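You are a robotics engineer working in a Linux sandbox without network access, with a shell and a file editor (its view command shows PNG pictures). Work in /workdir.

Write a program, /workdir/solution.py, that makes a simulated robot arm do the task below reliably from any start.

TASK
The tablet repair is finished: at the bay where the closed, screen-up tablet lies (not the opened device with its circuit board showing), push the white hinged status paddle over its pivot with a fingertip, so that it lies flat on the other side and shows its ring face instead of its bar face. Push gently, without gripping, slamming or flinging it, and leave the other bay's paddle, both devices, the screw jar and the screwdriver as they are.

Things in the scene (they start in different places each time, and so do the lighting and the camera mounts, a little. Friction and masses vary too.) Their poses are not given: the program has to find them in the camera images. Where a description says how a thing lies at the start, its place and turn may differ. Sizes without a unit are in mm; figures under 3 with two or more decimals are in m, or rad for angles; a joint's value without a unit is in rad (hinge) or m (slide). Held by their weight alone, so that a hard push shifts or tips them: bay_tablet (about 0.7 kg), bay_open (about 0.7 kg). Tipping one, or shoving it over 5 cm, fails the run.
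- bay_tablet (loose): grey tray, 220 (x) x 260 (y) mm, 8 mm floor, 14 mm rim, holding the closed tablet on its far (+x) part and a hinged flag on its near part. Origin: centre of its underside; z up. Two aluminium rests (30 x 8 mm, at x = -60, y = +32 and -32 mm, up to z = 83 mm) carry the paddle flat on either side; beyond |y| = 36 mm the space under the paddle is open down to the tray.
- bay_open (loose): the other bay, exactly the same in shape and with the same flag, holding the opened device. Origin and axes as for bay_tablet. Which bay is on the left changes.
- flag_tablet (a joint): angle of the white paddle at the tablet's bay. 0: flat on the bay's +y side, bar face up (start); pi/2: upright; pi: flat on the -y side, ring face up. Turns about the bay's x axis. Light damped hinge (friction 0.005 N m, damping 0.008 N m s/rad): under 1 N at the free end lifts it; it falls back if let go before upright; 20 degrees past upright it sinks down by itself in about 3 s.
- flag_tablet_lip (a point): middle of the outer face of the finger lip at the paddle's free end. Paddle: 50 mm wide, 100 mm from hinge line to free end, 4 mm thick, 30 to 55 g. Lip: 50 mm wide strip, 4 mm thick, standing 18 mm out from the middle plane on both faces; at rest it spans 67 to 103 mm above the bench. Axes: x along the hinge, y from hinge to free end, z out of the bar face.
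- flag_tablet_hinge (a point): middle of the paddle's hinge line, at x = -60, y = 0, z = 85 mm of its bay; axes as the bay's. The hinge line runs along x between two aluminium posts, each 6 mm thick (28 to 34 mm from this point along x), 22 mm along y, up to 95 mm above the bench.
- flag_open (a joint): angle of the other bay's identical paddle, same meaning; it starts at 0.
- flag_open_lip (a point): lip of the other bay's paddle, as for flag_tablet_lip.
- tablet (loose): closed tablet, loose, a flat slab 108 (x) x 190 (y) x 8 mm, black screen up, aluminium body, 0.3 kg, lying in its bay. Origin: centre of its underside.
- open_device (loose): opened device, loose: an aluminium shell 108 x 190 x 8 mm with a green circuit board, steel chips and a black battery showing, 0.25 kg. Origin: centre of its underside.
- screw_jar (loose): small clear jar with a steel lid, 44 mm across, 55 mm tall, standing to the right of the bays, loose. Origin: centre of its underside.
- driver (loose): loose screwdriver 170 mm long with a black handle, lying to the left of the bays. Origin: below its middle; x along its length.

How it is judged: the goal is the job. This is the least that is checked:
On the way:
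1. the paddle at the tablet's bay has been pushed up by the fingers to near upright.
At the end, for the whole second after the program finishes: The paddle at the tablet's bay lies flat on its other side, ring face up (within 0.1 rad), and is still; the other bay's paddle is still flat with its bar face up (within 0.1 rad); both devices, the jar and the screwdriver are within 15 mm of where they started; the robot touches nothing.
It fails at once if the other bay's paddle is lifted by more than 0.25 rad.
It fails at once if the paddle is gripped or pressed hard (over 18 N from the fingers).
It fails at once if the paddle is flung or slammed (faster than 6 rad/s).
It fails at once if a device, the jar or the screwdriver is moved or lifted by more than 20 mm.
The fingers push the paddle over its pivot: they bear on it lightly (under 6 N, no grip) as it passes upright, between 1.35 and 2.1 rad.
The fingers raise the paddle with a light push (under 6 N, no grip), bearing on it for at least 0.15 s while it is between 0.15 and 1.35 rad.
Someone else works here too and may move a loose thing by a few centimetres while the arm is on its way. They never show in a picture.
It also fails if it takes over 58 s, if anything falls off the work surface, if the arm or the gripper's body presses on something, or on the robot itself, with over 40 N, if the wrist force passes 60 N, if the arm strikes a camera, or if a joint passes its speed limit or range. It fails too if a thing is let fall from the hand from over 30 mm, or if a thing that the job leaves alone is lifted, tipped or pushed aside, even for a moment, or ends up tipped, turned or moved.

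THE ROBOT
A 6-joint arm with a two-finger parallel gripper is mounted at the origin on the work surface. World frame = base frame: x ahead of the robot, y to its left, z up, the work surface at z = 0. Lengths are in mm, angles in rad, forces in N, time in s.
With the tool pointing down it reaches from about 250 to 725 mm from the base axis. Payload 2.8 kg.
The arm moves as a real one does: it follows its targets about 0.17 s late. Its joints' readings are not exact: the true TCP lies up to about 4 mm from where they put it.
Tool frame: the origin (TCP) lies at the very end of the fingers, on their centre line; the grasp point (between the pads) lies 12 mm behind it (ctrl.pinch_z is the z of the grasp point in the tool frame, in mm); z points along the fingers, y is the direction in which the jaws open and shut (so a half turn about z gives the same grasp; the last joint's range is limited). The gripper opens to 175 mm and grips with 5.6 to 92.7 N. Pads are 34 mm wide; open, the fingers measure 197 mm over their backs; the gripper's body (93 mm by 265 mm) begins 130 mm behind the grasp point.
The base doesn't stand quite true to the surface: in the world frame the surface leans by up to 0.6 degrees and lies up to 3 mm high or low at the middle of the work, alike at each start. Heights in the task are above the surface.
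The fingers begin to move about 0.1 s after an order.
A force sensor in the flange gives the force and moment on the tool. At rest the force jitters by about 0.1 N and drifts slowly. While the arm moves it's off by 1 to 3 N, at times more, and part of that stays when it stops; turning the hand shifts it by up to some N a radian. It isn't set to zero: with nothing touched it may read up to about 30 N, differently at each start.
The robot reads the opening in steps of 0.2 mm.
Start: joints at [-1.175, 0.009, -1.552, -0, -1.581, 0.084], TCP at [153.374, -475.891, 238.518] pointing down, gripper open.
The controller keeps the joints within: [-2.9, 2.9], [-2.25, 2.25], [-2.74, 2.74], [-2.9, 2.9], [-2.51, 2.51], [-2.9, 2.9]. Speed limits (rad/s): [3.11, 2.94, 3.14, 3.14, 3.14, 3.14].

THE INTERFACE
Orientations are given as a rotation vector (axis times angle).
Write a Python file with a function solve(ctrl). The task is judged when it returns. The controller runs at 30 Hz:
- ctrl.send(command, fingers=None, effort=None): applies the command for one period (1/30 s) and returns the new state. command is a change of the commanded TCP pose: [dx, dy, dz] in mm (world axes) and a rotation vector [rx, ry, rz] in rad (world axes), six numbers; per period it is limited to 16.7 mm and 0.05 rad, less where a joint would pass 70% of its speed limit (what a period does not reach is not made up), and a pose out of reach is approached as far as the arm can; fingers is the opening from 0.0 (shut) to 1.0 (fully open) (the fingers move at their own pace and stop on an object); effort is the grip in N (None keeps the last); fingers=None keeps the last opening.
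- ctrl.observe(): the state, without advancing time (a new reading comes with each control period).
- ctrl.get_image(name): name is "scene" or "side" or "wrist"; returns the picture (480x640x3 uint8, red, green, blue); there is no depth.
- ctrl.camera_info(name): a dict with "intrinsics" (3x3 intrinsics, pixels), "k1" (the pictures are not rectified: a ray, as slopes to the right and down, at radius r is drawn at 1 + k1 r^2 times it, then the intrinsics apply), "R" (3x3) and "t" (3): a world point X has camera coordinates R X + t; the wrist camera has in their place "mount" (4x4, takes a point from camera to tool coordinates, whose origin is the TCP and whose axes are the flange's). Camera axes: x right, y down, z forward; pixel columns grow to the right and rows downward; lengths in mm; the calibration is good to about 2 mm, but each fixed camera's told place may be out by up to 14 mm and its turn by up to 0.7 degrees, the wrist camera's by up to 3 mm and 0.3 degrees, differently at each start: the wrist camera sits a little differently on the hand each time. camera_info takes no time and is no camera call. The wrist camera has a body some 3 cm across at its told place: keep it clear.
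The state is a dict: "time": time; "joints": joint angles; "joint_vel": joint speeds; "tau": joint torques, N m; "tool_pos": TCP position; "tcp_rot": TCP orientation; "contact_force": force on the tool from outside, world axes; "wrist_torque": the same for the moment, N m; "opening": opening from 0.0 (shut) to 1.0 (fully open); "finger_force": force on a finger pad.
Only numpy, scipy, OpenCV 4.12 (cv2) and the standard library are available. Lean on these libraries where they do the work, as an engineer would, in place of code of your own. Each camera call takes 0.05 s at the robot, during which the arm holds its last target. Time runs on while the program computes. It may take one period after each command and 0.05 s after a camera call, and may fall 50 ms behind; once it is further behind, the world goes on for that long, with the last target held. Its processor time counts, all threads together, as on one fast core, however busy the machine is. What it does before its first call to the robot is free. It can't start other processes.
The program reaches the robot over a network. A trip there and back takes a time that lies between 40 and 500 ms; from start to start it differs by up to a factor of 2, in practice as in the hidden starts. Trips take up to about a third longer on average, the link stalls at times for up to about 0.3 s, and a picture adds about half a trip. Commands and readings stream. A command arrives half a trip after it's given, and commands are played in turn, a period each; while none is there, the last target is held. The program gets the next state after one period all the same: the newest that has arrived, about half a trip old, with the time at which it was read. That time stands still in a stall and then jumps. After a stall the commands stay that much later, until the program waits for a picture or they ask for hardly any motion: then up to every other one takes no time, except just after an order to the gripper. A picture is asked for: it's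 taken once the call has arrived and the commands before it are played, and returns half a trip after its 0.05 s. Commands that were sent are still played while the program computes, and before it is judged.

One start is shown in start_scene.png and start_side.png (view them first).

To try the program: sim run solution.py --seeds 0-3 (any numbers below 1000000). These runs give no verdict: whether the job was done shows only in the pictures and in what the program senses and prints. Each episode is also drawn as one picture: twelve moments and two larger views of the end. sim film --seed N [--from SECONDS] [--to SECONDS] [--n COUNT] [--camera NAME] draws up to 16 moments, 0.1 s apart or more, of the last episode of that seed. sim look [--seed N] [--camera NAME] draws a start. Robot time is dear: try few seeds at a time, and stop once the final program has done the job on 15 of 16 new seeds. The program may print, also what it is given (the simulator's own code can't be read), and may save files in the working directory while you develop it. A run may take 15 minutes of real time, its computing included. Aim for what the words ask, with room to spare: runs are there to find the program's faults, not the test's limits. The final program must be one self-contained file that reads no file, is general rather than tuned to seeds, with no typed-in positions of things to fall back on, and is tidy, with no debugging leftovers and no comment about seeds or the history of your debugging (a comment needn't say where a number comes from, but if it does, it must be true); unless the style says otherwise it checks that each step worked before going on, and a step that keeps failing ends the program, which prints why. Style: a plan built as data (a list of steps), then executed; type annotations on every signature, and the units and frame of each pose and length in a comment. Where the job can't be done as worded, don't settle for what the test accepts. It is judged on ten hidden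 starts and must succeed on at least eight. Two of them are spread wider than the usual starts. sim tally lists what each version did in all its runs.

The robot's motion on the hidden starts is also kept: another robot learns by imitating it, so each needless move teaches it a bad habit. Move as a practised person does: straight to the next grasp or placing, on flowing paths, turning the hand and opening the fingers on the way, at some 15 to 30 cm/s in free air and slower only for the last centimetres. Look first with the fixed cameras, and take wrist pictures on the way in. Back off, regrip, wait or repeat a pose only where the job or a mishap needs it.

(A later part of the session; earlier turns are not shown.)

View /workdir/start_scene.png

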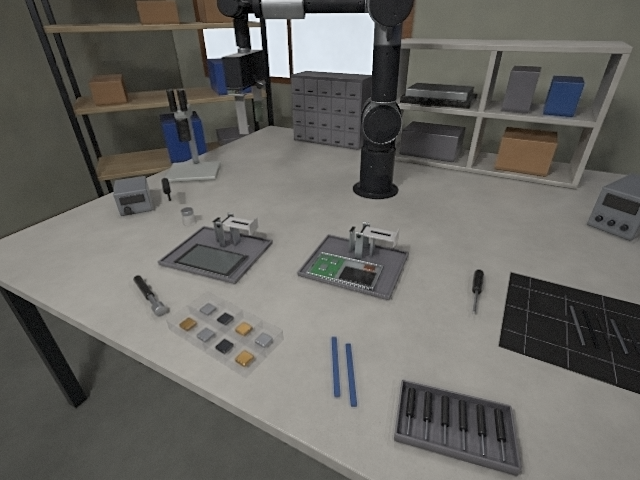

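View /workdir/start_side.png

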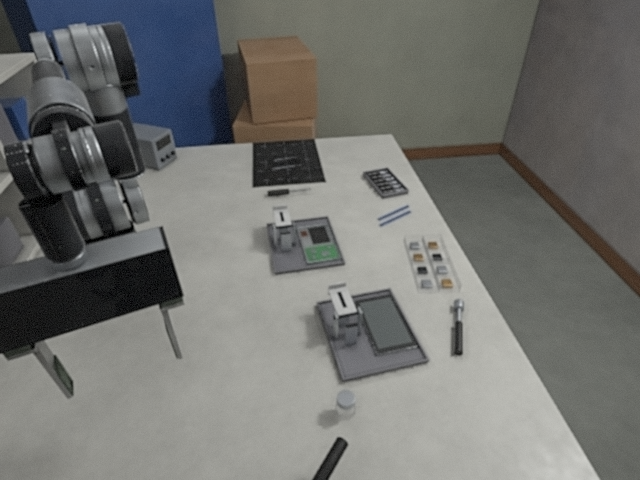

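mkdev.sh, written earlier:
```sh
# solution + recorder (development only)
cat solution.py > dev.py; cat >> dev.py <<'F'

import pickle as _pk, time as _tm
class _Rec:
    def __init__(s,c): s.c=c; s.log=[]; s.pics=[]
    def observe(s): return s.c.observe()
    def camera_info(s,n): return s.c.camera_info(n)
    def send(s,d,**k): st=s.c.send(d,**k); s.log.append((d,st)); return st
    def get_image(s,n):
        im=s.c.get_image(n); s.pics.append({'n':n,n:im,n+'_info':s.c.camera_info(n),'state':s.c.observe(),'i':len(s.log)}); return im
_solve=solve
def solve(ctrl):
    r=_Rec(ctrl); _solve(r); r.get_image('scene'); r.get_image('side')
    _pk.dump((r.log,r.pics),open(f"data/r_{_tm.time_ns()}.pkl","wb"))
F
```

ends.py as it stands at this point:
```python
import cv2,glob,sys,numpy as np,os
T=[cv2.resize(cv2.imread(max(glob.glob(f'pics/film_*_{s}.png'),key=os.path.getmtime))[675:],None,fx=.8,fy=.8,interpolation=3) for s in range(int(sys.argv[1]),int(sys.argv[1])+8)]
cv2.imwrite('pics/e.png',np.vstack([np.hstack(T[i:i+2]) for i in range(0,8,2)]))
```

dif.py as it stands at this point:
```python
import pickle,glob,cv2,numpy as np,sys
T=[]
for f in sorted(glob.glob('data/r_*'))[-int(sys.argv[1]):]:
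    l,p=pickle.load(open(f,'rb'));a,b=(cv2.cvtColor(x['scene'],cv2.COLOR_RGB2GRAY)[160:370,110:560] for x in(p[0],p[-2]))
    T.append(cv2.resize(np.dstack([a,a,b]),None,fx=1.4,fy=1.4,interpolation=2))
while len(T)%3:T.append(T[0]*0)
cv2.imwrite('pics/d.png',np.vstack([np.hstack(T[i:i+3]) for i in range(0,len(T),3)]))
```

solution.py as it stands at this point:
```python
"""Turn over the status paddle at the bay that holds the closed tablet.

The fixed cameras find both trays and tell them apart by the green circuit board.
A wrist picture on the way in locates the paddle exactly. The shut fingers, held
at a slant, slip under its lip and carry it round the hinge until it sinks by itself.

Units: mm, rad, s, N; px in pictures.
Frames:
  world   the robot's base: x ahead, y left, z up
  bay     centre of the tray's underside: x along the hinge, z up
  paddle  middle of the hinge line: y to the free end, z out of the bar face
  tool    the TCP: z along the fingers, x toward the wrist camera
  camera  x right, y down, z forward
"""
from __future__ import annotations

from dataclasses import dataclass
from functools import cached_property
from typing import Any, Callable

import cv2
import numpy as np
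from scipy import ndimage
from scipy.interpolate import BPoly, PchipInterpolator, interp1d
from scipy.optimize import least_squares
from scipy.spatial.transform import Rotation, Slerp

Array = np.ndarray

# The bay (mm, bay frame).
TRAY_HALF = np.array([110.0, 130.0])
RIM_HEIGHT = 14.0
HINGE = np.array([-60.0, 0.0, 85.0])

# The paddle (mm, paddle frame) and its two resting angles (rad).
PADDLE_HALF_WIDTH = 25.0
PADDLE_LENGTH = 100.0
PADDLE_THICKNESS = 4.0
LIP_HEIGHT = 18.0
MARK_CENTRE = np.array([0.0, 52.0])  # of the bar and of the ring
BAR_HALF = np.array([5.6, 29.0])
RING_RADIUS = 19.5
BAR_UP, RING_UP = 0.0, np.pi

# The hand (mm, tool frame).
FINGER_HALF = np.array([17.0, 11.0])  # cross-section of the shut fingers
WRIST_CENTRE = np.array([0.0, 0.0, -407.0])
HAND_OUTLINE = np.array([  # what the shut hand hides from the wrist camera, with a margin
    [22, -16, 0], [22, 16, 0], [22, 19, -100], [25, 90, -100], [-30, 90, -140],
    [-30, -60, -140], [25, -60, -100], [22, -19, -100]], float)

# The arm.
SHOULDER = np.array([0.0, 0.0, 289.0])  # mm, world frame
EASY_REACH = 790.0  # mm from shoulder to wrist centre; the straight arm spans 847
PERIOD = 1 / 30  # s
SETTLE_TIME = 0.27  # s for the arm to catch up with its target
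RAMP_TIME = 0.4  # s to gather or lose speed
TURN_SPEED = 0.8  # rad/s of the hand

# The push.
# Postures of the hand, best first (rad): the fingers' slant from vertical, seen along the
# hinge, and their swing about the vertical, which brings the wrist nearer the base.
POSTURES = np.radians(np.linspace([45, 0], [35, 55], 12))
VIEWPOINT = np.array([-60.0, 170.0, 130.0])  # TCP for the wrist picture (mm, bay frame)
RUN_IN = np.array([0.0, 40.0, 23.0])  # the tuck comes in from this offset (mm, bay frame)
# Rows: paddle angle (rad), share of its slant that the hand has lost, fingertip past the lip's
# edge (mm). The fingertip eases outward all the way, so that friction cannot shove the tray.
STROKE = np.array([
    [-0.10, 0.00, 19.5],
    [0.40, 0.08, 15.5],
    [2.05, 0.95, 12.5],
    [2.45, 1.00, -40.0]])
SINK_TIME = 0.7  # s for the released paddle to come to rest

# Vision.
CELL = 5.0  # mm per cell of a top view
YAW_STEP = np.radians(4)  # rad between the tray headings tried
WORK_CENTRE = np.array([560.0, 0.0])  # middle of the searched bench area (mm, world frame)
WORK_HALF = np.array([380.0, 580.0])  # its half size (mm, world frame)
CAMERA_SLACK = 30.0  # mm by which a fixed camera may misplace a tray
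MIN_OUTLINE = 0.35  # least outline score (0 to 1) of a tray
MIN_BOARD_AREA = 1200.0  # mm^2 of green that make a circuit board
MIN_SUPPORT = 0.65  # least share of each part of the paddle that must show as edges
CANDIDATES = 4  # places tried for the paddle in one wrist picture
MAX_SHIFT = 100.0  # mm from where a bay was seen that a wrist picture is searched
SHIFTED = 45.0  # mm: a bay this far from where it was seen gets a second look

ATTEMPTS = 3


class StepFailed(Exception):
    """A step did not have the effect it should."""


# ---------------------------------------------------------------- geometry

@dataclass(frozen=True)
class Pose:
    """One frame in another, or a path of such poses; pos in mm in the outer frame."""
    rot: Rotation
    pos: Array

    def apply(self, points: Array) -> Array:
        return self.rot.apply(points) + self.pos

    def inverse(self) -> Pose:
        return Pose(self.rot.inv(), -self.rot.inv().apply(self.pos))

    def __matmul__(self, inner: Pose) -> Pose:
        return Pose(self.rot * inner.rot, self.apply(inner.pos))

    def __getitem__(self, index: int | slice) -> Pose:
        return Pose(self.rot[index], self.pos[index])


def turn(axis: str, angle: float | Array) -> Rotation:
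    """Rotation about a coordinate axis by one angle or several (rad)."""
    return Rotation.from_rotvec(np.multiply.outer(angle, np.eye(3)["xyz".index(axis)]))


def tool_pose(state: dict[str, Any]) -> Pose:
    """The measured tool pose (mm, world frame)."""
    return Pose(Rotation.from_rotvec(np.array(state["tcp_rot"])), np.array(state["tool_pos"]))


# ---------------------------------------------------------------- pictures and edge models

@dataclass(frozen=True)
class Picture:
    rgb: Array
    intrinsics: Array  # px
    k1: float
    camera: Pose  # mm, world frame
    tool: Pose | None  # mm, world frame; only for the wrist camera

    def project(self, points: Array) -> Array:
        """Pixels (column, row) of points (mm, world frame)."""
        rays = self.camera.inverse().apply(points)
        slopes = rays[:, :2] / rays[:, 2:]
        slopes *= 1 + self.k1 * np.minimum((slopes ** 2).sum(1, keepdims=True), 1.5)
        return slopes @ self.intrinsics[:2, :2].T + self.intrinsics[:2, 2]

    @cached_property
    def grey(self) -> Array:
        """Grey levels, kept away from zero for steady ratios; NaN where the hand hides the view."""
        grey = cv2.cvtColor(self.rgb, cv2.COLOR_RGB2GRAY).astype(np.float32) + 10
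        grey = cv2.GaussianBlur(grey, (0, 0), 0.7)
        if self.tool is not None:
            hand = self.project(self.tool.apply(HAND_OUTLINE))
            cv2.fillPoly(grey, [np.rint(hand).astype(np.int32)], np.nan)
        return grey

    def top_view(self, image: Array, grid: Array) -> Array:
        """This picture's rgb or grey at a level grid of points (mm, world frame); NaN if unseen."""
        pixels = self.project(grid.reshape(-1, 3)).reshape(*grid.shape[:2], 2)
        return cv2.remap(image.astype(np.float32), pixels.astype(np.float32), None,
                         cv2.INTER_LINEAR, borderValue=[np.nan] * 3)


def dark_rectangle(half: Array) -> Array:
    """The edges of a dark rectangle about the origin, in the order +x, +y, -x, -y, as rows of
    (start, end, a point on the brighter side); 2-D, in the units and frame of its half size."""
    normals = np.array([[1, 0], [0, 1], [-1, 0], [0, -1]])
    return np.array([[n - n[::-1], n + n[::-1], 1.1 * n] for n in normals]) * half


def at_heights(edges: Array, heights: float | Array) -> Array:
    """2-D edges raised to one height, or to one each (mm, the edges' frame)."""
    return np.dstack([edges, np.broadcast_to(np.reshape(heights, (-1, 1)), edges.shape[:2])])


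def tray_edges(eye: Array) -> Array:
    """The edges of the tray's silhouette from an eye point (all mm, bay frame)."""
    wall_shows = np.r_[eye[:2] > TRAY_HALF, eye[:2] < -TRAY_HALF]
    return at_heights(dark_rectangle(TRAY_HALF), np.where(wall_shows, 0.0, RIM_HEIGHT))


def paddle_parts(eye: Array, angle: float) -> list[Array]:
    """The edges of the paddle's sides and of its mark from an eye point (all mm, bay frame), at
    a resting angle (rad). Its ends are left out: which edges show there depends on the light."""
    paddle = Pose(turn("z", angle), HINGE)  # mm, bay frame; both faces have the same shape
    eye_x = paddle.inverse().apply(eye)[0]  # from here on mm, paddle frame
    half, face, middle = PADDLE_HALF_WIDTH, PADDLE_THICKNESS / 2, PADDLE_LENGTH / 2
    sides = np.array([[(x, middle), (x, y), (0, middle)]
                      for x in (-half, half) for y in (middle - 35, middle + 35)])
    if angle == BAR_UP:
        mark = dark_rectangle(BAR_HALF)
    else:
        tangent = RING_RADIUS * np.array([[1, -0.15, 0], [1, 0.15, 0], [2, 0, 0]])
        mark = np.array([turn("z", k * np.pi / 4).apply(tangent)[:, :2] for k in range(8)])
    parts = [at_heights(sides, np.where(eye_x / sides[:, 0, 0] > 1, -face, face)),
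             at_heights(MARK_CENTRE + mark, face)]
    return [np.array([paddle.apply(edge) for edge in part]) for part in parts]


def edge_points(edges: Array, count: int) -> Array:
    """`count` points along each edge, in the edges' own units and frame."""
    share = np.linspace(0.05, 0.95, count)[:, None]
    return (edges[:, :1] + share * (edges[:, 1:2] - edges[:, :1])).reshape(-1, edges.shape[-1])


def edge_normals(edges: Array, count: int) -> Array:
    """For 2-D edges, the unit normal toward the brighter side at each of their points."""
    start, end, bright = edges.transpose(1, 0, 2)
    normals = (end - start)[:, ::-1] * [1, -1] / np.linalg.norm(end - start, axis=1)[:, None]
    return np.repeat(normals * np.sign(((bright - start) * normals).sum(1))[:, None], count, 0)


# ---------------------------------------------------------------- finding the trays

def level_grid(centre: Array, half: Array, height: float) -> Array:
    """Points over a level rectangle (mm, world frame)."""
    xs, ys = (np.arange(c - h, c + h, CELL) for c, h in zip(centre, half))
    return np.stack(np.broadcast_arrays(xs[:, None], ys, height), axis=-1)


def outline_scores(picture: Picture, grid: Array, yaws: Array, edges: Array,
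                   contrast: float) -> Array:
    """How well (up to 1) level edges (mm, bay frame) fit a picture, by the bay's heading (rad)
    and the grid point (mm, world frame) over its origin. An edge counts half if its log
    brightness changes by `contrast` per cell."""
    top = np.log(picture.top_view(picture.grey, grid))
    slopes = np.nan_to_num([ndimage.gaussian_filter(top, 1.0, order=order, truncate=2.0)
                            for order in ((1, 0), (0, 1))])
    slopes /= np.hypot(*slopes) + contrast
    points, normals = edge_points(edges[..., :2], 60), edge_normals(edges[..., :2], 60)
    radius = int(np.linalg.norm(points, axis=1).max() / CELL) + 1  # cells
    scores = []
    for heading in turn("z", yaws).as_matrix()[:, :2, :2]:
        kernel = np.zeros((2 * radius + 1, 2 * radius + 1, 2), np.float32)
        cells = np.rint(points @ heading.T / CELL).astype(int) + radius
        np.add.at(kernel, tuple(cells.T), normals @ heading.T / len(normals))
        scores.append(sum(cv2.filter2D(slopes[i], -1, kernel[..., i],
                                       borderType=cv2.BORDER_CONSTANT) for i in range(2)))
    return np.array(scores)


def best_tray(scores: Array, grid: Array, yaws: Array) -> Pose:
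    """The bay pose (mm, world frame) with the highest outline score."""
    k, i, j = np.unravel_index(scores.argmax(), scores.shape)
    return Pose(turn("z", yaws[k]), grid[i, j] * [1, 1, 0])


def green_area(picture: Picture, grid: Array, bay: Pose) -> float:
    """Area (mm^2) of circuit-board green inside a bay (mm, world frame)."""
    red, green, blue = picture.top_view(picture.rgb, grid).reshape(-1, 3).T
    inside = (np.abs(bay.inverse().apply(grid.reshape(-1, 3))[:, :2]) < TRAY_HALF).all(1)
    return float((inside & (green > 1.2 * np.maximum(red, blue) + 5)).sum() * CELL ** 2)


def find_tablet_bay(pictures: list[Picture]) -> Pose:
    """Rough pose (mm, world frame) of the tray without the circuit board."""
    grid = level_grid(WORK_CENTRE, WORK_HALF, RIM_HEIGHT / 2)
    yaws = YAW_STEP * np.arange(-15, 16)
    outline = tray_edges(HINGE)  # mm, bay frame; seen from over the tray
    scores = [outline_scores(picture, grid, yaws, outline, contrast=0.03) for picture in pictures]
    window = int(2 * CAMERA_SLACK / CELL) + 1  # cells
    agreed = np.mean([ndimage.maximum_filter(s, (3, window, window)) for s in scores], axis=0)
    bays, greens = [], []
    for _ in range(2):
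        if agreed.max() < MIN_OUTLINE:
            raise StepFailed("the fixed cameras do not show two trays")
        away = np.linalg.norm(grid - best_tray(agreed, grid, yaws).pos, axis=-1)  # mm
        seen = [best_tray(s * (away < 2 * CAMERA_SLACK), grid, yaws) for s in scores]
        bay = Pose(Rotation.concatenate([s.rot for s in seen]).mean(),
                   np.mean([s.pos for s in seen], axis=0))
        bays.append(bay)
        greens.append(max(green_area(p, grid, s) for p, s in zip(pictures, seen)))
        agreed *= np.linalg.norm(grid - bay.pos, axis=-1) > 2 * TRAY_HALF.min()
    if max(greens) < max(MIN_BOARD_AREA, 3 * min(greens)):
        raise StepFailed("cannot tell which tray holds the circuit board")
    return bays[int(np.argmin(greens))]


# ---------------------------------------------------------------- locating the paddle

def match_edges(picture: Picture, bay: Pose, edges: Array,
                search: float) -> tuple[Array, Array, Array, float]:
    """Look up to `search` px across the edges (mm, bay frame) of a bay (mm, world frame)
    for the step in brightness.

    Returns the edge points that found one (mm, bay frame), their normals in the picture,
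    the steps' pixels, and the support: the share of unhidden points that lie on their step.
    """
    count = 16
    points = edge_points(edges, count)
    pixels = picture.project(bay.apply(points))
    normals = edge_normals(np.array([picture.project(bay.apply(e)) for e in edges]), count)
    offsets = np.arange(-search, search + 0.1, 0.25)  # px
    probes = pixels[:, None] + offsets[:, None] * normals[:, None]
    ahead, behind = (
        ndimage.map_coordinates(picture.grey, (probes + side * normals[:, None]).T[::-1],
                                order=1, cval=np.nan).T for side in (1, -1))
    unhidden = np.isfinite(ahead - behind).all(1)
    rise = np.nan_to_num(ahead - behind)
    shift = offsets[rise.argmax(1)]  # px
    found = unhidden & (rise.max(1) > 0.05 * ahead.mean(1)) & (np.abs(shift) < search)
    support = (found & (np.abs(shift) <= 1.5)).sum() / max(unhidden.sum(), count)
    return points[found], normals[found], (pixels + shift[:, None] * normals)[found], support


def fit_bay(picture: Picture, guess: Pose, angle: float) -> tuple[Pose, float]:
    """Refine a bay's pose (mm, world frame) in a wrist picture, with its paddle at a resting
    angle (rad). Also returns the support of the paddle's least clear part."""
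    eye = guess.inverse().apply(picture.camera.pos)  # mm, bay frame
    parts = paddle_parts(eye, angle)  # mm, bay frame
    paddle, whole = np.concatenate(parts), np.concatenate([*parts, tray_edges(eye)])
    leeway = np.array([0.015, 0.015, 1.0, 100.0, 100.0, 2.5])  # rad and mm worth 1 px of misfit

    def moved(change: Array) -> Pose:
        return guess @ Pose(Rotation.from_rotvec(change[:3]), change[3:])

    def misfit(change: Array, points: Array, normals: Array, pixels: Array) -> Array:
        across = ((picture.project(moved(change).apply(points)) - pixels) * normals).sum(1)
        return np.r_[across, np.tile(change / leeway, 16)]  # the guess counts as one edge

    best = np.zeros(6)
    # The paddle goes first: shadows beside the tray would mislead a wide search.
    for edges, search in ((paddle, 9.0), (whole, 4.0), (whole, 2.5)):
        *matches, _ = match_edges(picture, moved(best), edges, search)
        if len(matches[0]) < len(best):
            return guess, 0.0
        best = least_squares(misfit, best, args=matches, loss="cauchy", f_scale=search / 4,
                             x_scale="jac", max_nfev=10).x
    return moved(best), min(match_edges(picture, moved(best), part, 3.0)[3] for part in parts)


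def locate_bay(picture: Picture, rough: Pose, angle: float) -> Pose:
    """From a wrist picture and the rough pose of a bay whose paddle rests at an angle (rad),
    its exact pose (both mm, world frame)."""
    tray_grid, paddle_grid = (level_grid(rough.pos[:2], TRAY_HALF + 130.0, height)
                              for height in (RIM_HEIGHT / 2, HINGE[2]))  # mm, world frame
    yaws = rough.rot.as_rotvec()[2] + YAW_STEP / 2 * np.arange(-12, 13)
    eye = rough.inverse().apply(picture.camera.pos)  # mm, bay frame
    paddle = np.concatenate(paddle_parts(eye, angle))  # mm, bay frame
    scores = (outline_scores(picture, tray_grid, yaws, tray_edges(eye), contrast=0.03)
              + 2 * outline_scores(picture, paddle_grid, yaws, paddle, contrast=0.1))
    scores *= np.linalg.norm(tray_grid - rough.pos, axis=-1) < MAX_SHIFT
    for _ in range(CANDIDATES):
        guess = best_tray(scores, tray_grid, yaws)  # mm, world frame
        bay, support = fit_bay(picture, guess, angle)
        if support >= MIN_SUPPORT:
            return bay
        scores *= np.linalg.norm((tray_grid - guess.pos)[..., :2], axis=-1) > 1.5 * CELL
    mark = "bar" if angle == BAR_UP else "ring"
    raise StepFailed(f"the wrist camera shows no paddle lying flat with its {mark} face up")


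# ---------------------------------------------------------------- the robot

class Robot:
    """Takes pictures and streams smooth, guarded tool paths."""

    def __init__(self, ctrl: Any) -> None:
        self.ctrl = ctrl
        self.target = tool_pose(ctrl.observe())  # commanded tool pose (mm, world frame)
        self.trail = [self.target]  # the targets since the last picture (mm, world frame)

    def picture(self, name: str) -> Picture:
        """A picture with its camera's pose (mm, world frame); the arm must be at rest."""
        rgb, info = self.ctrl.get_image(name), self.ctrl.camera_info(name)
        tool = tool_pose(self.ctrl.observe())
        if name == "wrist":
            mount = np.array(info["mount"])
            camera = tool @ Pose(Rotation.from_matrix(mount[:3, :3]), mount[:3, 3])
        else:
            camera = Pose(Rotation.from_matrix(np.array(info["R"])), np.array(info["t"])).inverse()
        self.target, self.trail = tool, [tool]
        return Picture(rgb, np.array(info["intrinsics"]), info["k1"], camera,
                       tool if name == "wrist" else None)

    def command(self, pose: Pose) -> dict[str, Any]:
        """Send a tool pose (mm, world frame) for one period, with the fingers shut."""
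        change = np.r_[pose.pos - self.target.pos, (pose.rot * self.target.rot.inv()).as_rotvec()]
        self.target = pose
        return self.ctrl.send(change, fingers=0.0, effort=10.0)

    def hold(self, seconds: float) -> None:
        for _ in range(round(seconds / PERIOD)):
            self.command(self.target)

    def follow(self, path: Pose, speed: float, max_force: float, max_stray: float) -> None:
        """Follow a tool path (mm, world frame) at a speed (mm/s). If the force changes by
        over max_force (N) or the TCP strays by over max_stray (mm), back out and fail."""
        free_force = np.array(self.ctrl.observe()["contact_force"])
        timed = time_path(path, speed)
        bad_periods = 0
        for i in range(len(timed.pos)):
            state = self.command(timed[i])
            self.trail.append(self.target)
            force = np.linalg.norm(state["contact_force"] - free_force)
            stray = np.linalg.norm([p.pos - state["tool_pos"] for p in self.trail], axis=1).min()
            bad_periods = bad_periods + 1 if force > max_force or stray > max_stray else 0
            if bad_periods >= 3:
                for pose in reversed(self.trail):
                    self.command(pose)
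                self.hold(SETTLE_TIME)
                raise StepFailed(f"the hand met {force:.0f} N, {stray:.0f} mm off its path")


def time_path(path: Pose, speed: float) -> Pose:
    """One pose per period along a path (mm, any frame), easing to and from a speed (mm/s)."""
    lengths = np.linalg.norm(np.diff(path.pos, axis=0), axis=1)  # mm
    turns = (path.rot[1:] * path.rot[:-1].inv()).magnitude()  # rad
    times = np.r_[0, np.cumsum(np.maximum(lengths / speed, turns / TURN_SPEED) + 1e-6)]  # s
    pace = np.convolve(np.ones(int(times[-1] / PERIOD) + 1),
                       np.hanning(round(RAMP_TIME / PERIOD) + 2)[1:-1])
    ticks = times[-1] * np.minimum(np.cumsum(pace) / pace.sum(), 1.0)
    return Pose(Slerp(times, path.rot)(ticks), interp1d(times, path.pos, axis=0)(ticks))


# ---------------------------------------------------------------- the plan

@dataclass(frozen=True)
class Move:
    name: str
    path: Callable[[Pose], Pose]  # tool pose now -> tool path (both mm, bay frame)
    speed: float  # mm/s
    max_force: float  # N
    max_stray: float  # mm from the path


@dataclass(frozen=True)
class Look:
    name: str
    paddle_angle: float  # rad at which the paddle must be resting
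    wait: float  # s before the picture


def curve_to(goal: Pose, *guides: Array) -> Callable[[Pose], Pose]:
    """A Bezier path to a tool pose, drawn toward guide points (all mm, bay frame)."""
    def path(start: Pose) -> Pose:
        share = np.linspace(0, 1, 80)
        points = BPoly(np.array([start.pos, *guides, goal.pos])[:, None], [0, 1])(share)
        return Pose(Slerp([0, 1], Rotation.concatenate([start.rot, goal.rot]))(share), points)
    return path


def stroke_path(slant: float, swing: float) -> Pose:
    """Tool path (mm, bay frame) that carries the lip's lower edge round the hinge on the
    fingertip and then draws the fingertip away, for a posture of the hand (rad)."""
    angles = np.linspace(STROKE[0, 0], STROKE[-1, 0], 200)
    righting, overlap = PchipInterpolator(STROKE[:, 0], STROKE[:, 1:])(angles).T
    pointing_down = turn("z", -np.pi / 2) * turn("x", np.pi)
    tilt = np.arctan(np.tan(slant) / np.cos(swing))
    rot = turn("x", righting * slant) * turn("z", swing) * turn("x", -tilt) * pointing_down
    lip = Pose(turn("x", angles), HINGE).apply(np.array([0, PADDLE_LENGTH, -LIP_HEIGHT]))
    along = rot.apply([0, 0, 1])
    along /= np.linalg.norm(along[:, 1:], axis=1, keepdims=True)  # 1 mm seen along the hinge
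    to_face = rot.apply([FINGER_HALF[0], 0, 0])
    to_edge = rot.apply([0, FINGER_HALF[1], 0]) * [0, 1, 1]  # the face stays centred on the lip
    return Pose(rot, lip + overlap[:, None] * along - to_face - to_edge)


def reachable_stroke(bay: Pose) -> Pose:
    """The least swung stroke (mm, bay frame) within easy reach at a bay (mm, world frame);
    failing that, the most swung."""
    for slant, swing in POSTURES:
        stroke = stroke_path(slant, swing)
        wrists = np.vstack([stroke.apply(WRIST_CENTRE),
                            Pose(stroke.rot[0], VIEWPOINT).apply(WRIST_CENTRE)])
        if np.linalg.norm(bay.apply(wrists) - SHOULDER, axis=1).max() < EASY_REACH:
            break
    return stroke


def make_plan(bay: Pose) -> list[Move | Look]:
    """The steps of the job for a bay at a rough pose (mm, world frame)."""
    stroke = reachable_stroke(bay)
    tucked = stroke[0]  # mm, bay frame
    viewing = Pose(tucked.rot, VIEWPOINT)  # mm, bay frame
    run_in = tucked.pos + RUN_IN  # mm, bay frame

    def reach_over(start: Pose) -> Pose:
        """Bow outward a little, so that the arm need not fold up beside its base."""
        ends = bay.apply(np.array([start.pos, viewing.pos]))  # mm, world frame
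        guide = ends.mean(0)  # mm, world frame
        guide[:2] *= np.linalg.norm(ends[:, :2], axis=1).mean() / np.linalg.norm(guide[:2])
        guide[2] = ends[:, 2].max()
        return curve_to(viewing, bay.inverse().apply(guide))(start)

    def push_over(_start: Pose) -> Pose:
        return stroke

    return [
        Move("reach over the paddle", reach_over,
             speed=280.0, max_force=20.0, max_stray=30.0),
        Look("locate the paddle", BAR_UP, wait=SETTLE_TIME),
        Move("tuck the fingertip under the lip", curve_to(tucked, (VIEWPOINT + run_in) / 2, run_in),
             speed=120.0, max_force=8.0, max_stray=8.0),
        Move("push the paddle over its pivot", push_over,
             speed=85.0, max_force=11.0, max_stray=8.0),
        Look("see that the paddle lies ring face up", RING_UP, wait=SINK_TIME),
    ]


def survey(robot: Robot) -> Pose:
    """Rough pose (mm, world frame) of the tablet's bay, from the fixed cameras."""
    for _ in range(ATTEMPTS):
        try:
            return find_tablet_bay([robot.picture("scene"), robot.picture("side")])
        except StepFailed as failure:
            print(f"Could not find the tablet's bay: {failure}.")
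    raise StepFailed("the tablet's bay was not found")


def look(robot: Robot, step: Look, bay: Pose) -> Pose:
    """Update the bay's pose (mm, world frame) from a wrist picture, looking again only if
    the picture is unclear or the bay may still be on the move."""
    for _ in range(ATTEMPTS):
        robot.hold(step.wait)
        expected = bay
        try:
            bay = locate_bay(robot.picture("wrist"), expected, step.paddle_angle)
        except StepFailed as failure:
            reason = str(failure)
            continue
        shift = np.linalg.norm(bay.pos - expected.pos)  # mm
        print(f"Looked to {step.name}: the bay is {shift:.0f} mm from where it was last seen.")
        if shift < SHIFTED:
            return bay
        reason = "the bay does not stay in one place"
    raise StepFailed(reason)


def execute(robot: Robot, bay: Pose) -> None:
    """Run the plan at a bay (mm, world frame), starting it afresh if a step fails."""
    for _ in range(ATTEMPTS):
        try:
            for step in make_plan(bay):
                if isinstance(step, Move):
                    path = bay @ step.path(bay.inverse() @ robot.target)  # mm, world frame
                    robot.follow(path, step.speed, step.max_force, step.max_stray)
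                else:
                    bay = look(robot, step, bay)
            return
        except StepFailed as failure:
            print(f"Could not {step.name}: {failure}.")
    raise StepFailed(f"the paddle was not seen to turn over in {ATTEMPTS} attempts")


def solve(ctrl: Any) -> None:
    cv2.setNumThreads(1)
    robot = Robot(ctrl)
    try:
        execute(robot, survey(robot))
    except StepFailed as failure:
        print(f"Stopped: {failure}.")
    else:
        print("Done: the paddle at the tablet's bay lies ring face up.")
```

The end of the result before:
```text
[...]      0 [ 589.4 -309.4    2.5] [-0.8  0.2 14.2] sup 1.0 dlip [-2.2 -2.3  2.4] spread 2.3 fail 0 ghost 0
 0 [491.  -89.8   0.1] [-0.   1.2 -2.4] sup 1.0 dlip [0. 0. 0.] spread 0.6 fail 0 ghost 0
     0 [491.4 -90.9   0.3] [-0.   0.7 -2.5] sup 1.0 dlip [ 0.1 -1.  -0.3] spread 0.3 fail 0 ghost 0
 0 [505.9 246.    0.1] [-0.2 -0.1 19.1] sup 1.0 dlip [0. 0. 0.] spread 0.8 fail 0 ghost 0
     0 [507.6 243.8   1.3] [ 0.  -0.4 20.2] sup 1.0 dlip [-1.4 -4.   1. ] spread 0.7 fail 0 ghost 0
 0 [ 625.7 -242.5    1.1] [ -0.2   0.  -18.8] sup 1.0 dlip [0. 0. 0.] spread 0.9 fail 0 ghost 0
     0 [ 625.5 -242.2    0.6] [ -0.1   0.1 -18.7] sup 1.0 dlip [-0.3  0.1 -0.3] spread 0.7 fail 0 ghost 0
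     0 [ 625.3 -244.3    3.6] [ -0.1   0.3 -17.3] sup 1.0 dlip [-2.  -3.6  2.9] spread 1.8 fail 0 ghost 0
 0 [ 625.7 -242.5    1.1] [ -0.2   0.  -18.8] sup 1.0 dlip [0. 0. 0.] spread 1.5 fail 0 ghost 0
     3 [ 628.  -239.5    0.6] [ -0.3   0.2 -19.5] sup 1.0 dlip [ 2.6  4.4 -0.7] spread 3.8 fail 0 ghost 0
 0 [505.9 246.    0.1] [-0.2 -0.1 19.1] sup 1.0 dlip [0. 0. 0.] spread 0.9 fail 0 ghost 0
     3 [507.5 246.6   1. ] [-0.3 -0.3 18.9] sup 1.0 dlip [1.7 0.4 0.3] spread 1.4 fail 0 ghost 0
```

```bash
cd /workdir; python3 -m pyflakes solution.py; awk 'length>100' solution.py; f(){ grep -v 'printed\|drawn' | sed 's/peaks (.*limit)://; s/ from where it was last seen//' ; }; sim run solution.py --seeds 200-207 | f; python3 ends.py 200; sim tally | tail -1
```

View /workdir/pics/e.png

```text
seed 200: ran (13.86 s, 0.43 s of it while the program computed)
   {'wrist_N': 2.24, 'joint_speed': 0.3}
    Looked to locate the paddle: the bay is 14 mm.
    Looked to see that the paddle lies ring face up: the bay is 2 mm.
    Done: the paddle at the tablet's bay lies ring face up.
seed 201: ran (13.09 s, 0.39 s of it while the program computed)
   {'wrist_N': 2.28, 'joint_speed': 0.32}
    Looked to locate the paddle: the bay is 22 mm.
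    Looked to see that the paddle lies ring face up: the bay is 2 mm.
    Done: the paddle at the tablet's bay lies ring face up.
seed 202: ran (13.25 s, 0.44 s of it while the program computed)
   {'wrist_N': 2.21, 'joint_speed': 0.32}
    Looked to locate the paddle: the bay is 14 mm.
    Looked to see that the paddle lies ring face up: the bay is 2 mm.
    Done: the paddle at the tablet's bay lies ring face up.
seed 203: ran (12.5 s, 0.39 s of it while the program computed)
   {'wrist_N': 3.51, 'joint_speed': 0.34}
    Looked to locate the paddle: the bay is 10 mm.
    Looked to see that the paddle lies ring face up: the bay is 0 mm.
    Done: the paddle at the tablet's bay lies ring face up.
seed 204: ran (13.55 s, 0.53 s of it while the program computed)
   {'wrist_N': 2.91, 'joint_speed': 0.32}
    Looked to locate the paddle: the bay is 8 mm.
    Looked to see that the paddle lies ring face up: the bay is 3 mm.
    Done: the paddle at the tablet's bay lies ring face up.
seed 205: ran (13.05 s, 0.57 s of it while the program computed)
   {'wrist_N': 3.14, 'joint_speed': 0.34}
    Looked to locate the paddle: the bay is 18 mm.
    Looked to see that the paddle lies ring face up: the bay is 3 mm.
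    Done: the paddle at the tablet's bay lies ring face up.
seed 206: ran (13.33 s, 0.47 s of it while the program computed)
   {'wrist_N': 3.0, 'joint_speed': 0.33}
    Looked to locate the paddle: the bay is 3 mm.
    Looked to see that the paddle lies ring face up: the bay is 2 mm.
    Done: the paddle at the tablet's bay lies ring face up.
seed 207: ran (13.03 s, 0.57 s of it while the program computed)
   {'wrist_N': 2.29, 'joint_speed': 0.33}
    Looked to locate the paddle: the bay is 30 mm.
    Looked to see that the paddle lies ring face up: the bay is 1 mm.
    Done: the paddle at the tablet's bay lies ring face up.
8 run
version 11, solution.py as it stands: 8 runs, on seeds 200-207; peak wrist force 4 N, highest fall 0 mm, largest shift of a thing to be left alone 1 mm
```

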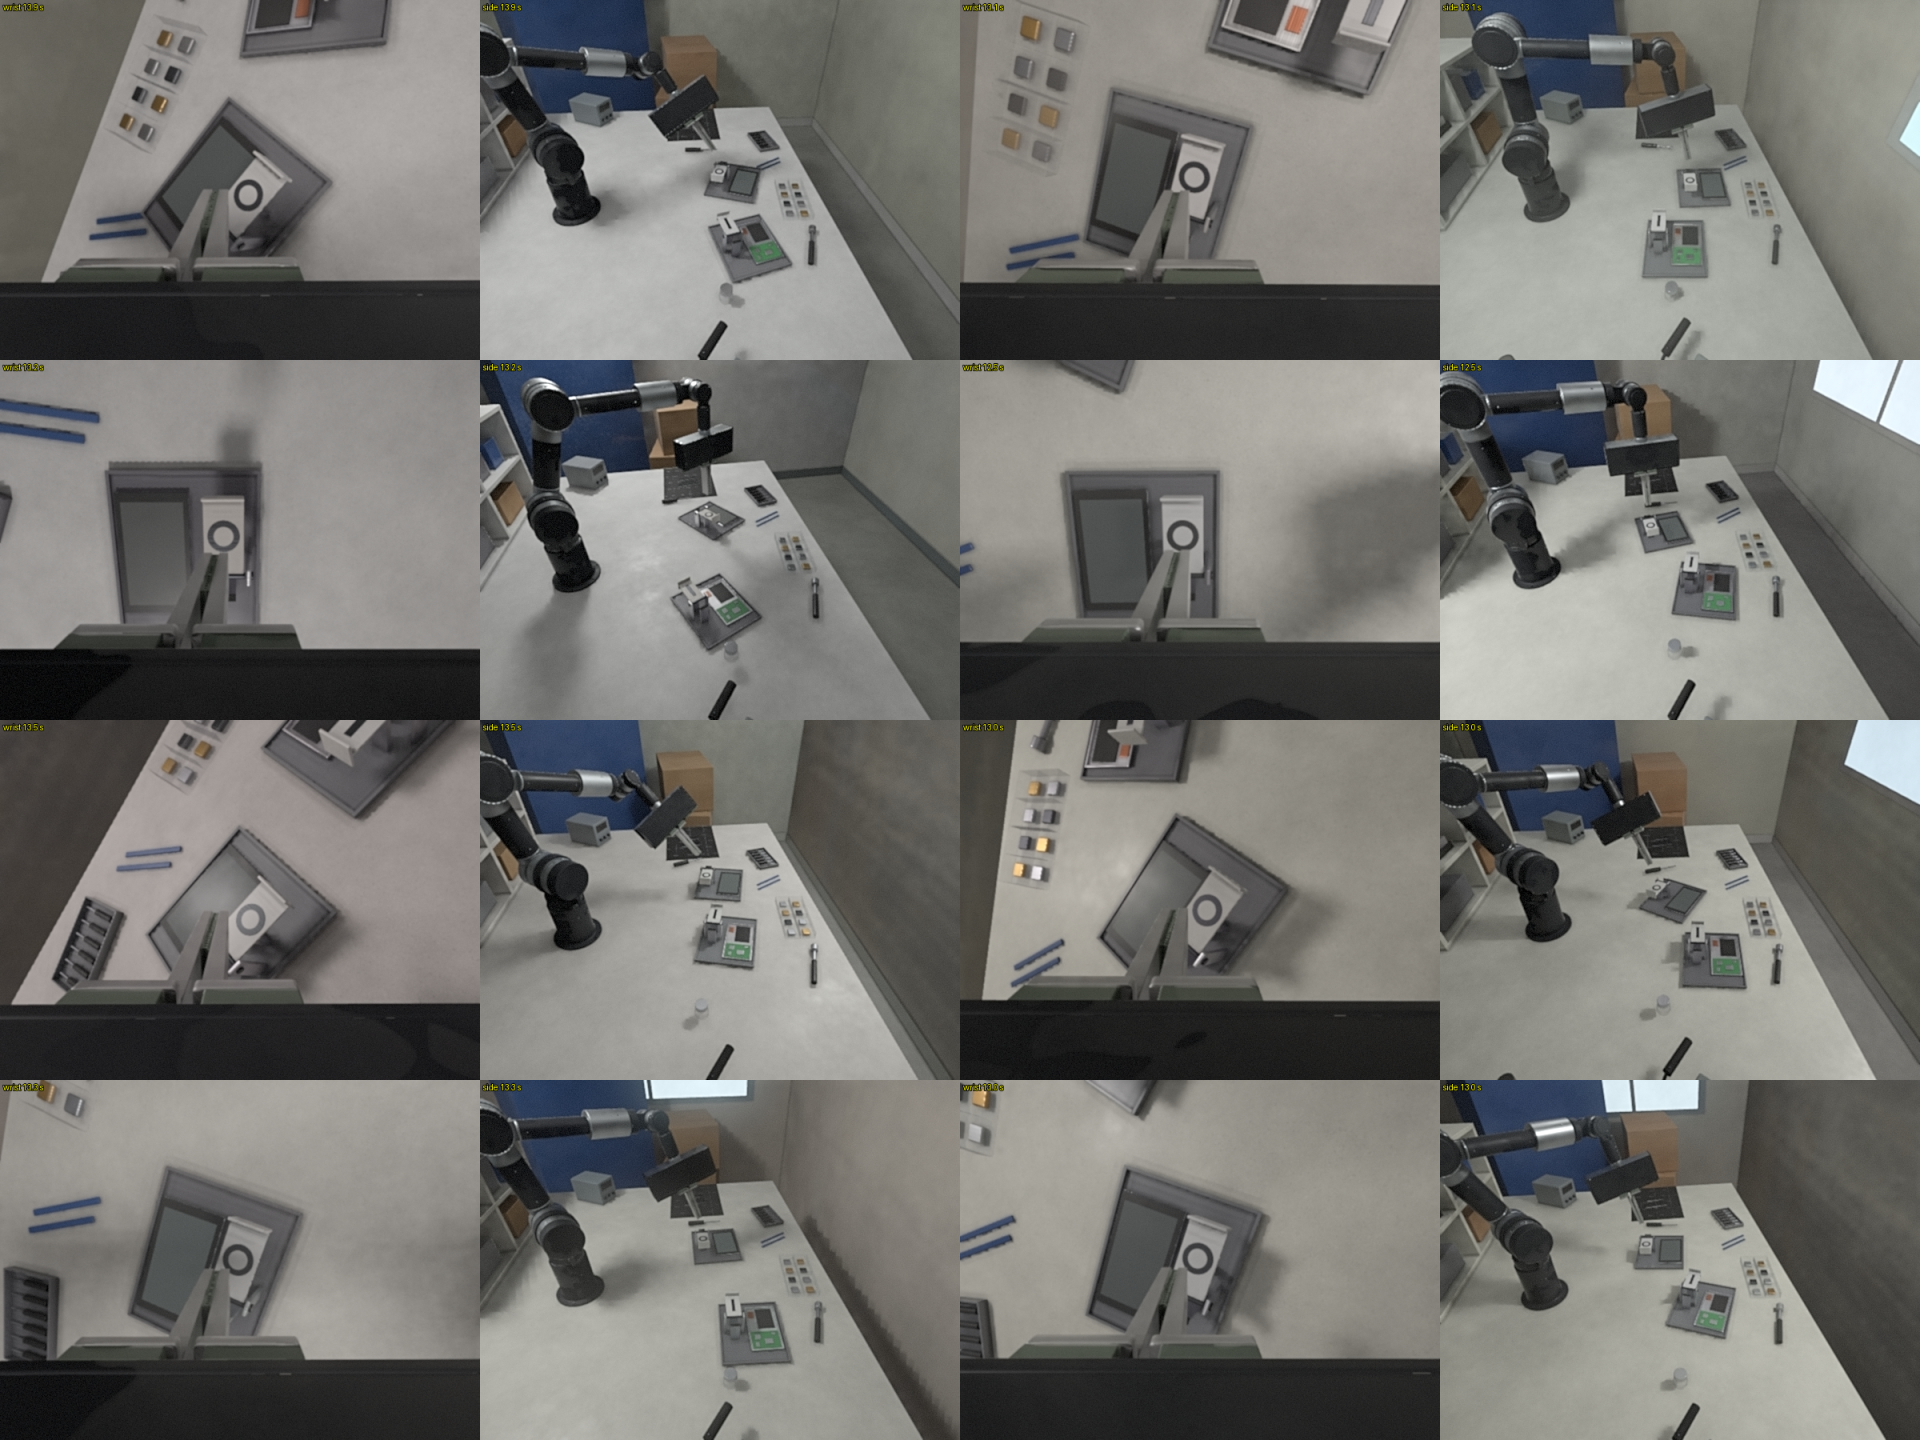

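```bash
cd /workdir; f(){ grep -v 'printed\|drawn' | sed 's/peaks (.*limit)://; s/ from where it was last seen//' ; }; sim run solution.py --seeds 208-215 | f; python3 ends.py 208; sim tally | tail -1
python3 - <<'E'
import cv2,glob,numpy as np
T=[]
for s in range(200,216):
    im=cv2.imread(glob.glob(f'pics/film_*_{s}.png')[0],0);a=im[70:175,50:260];b=im[520:625,950:1160]
    T.append(cv2.resize(np.dstack([a,a,b]),None,fx=2.3,fy=2.3,interpolation=2))
cv2.imwrite('pics/d.png',np.vstack([np.hstack(T[i:i+4]) for i in range(0,16,4)]))
E
```

View /workdir/pics/e.png

View /workdir/pics/d.png

```text
seed 208: ran (13.6 s, 0.55 s of it while the program computed)
   {'wrist_N': 2.27, 'joint_speed': 0.32}
    Looked to locate the paddle: the bay is 6 mm.
    Looked to see that the paddle lies ring face up: the bay is 2 mm.
    Done: the paddle at the tablet's bay lies ring face up.
seed 209: ran (11.86 s, 0.63 s of it while the program computed)
   {'wrist_N': 2.36, 'joint_speed': 0.42}
    Looked to locate the paddle: the bay is 17 mm.
    Looked to see that the paddle lies ring face up: the bay is 4 mm.
    Done: the paddle at the tablet's bay lies ring face up.
seed 210: ran (13.02 s, 0.6 s of it while the program computed)
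   {'wrist_N': 2.49, 'joint_speed': 0.38}
    Looked to locate the paddle: the bay is 5 mm.
    Looked to see that the paddle lies ring face up: the bay is 7 mm.
    Done: the paddle at the tablet's bay lies ring face up.
seed 211: ran (15.38 s, 1.88 s of it while the program computed)
   {'wrist_N': 3.18, 'joint_speed': 0.31}
    Could not locate the paddle: the wrist camera shows no paddle lying flat with its bar face up.
    Could not locate the paddle: the wrist camera shows no paddle lying flat with its bar face up.
    Could not locate the paddle: the wrist camera shows no paddle lying flat with its bar face up.
    Stopped: the paddle was not seen to turn over in 3 attempts.
seed 212: ran (11.52 s, 0.38 s of it while the program computed)
   {'wrist_N': 2.49, 'joint_speed': 0.44}
    Looked to locate the paddle: the bay is 26 mm.
    Looked to see that the paddle lies ring face up: the bay is 4 mm.
    Done: the paddle at the tablet's bay lies ring face up.
seed 213: ran (12.07 s, 0.53 s of it while the program computed)
   {'wrist_N': 2.46, 'joint_speed': 0.41}
    Looked to locate the paddle: the bay is 11 mm.
    Looked to see that the paddle lies ring face up: the bay is 5 mm.
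    Done: the paddle at the tablet's bay lies ring face up.
seed 214: ran (13.53 s, 0.41 s of it while the program computed)
   {'wrist_N': 2.25, 'joint_speed': 0.32}
    Looked to locate the paddle: the bay is 12 mm.
    Looked to see that the paddle lies ring face up: the bay is 3 mm.
    Done: the paddle at the tablet's bay lies ring face up.
seed 215: ran (13.79 s, 0.39 s of it while the program computed)
   {'wrist_N': 2.2, 'joint_speed': 0.29}
    Looked to locate the paddle: the bay is 20 mm.
    Looked to see that the paddle lies ring face up: the bay is 4 mm.
    Done: the paddle at the tablet's bay lies ring face up.
8 run
version 11, solution.py as it stands: 16 runs, on seeds 200-215; peak wrist force 4 N, highest fall 0 mm, largest shift of a thing to be left alone 2 mm
```

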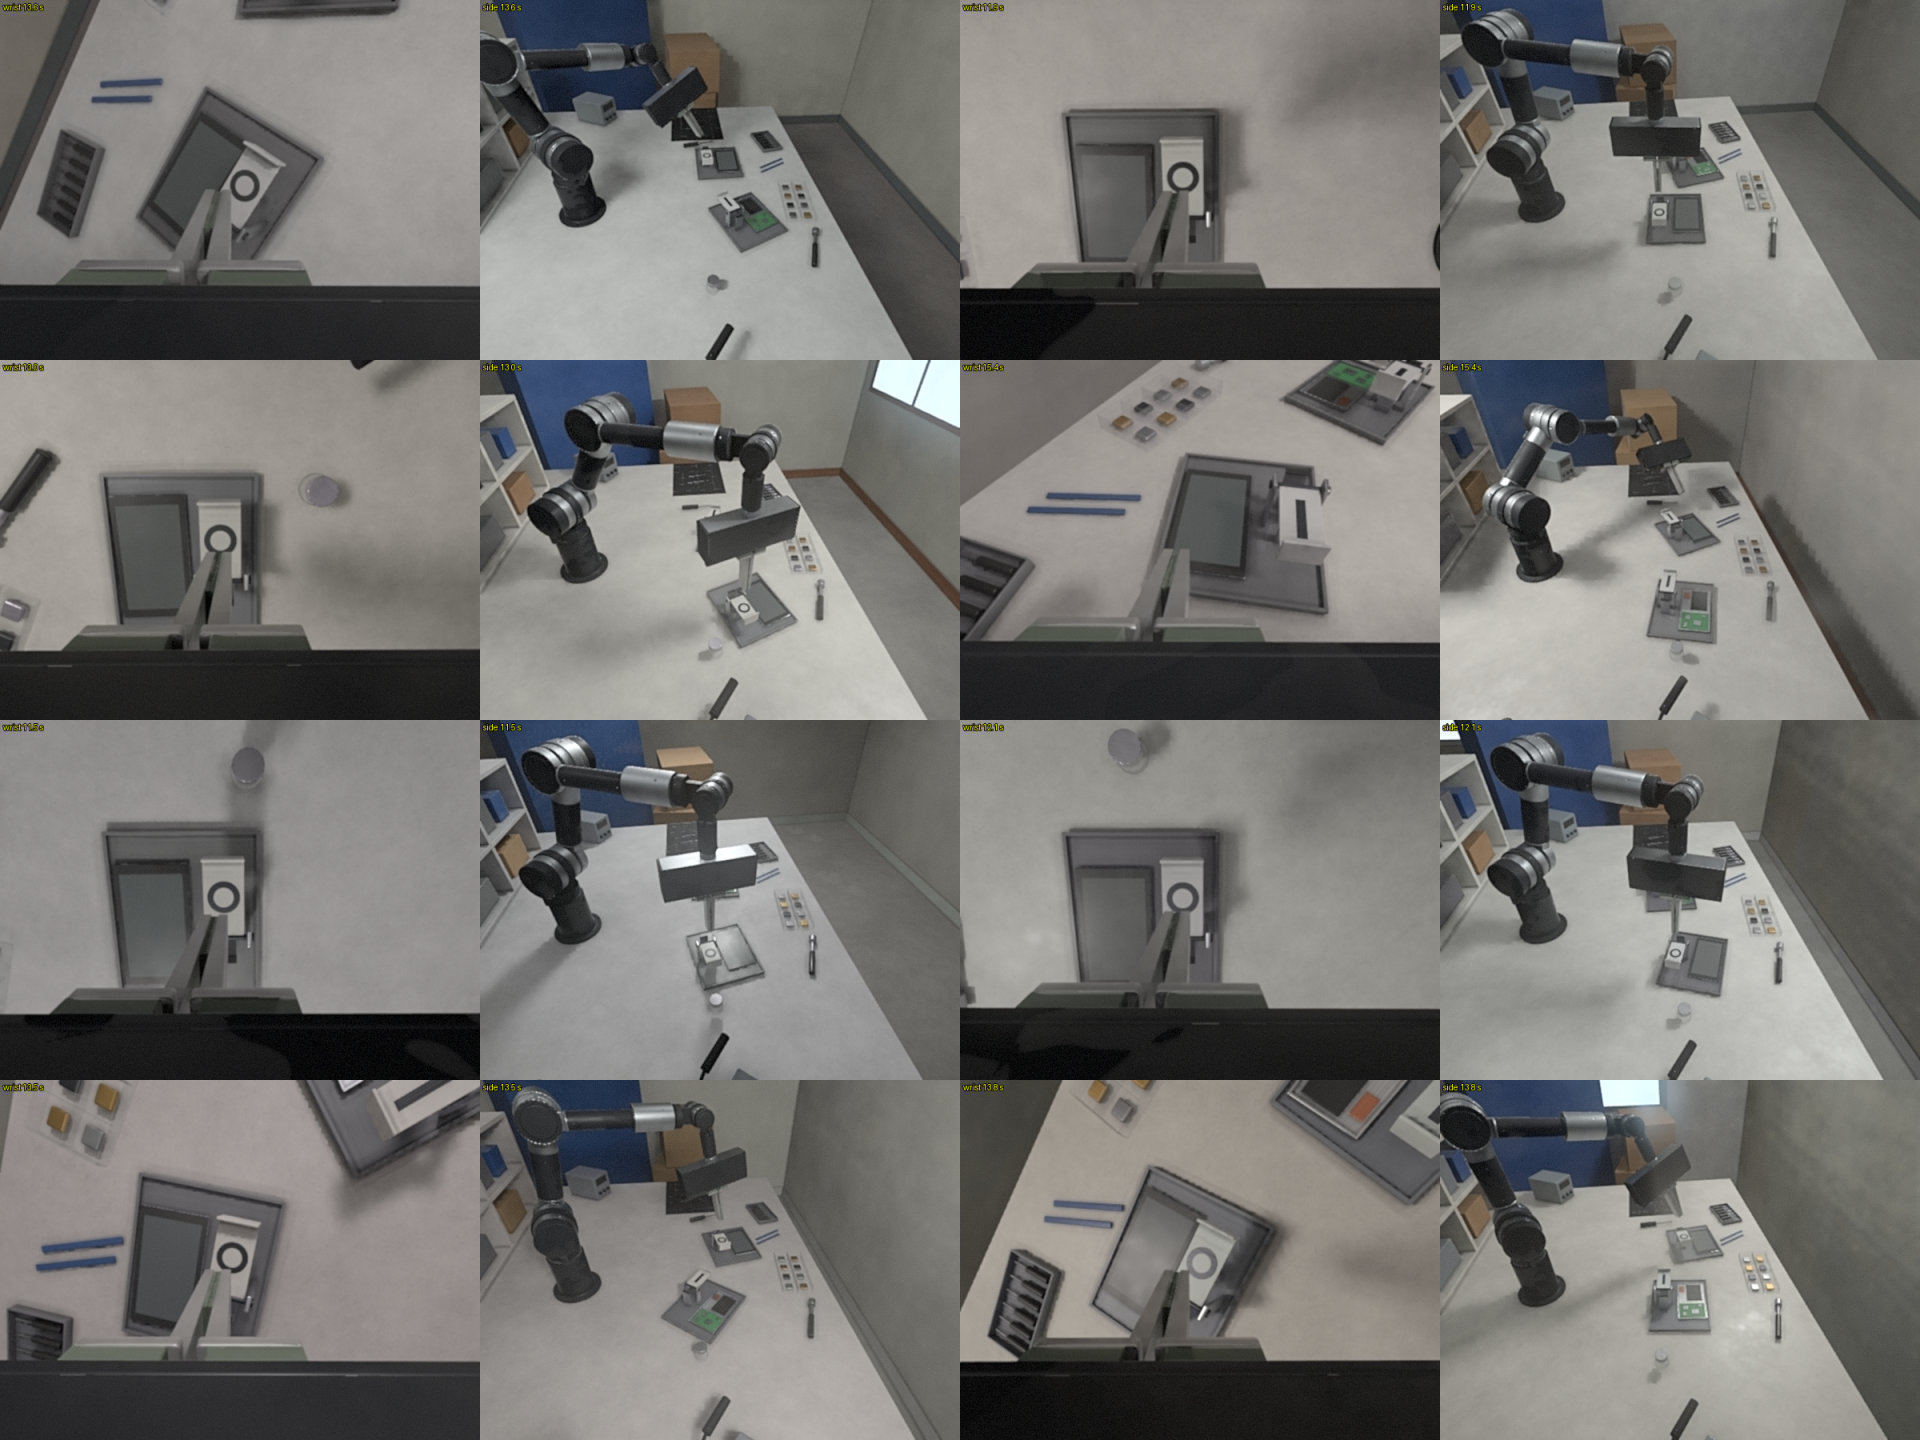

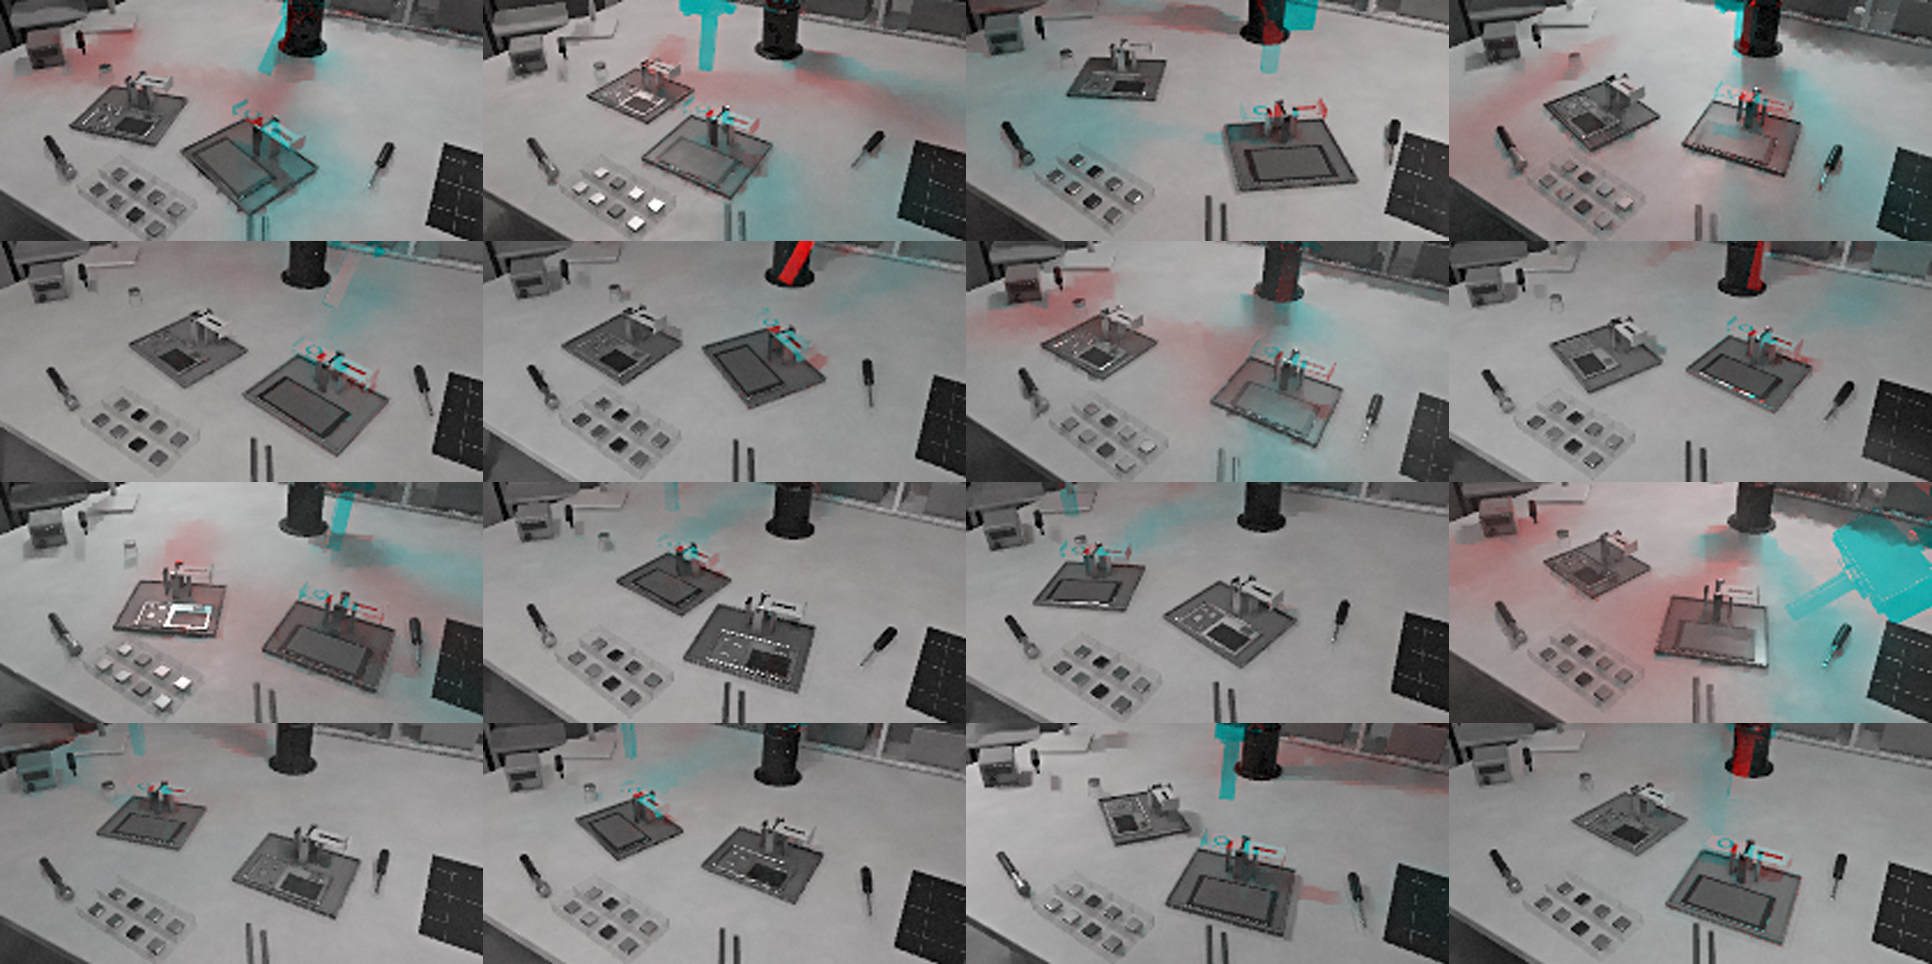

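```bash
cd /workdir; mkdir -p dev_tools; mv grab.py mont.py coarse.py probe.py kin.py off.py off2.py ana.py dif.py frc.py fault.py dev.py mkdev.sh ends.py tip.py ring.py rob.py data dev_tools/; ls; grep -niE 'seed|pickle|open\(' solution.py; sim tally | tail -1
```

```text
dev_tools
pics
solution.py
start_scene.png
start_side.png
version 11, solution.py as it stands: 16 runs, on seeds 200-215; peak wrist force 4 N, highest fall 0 mm, largest shift of a thing to be left alone 2 mm
```

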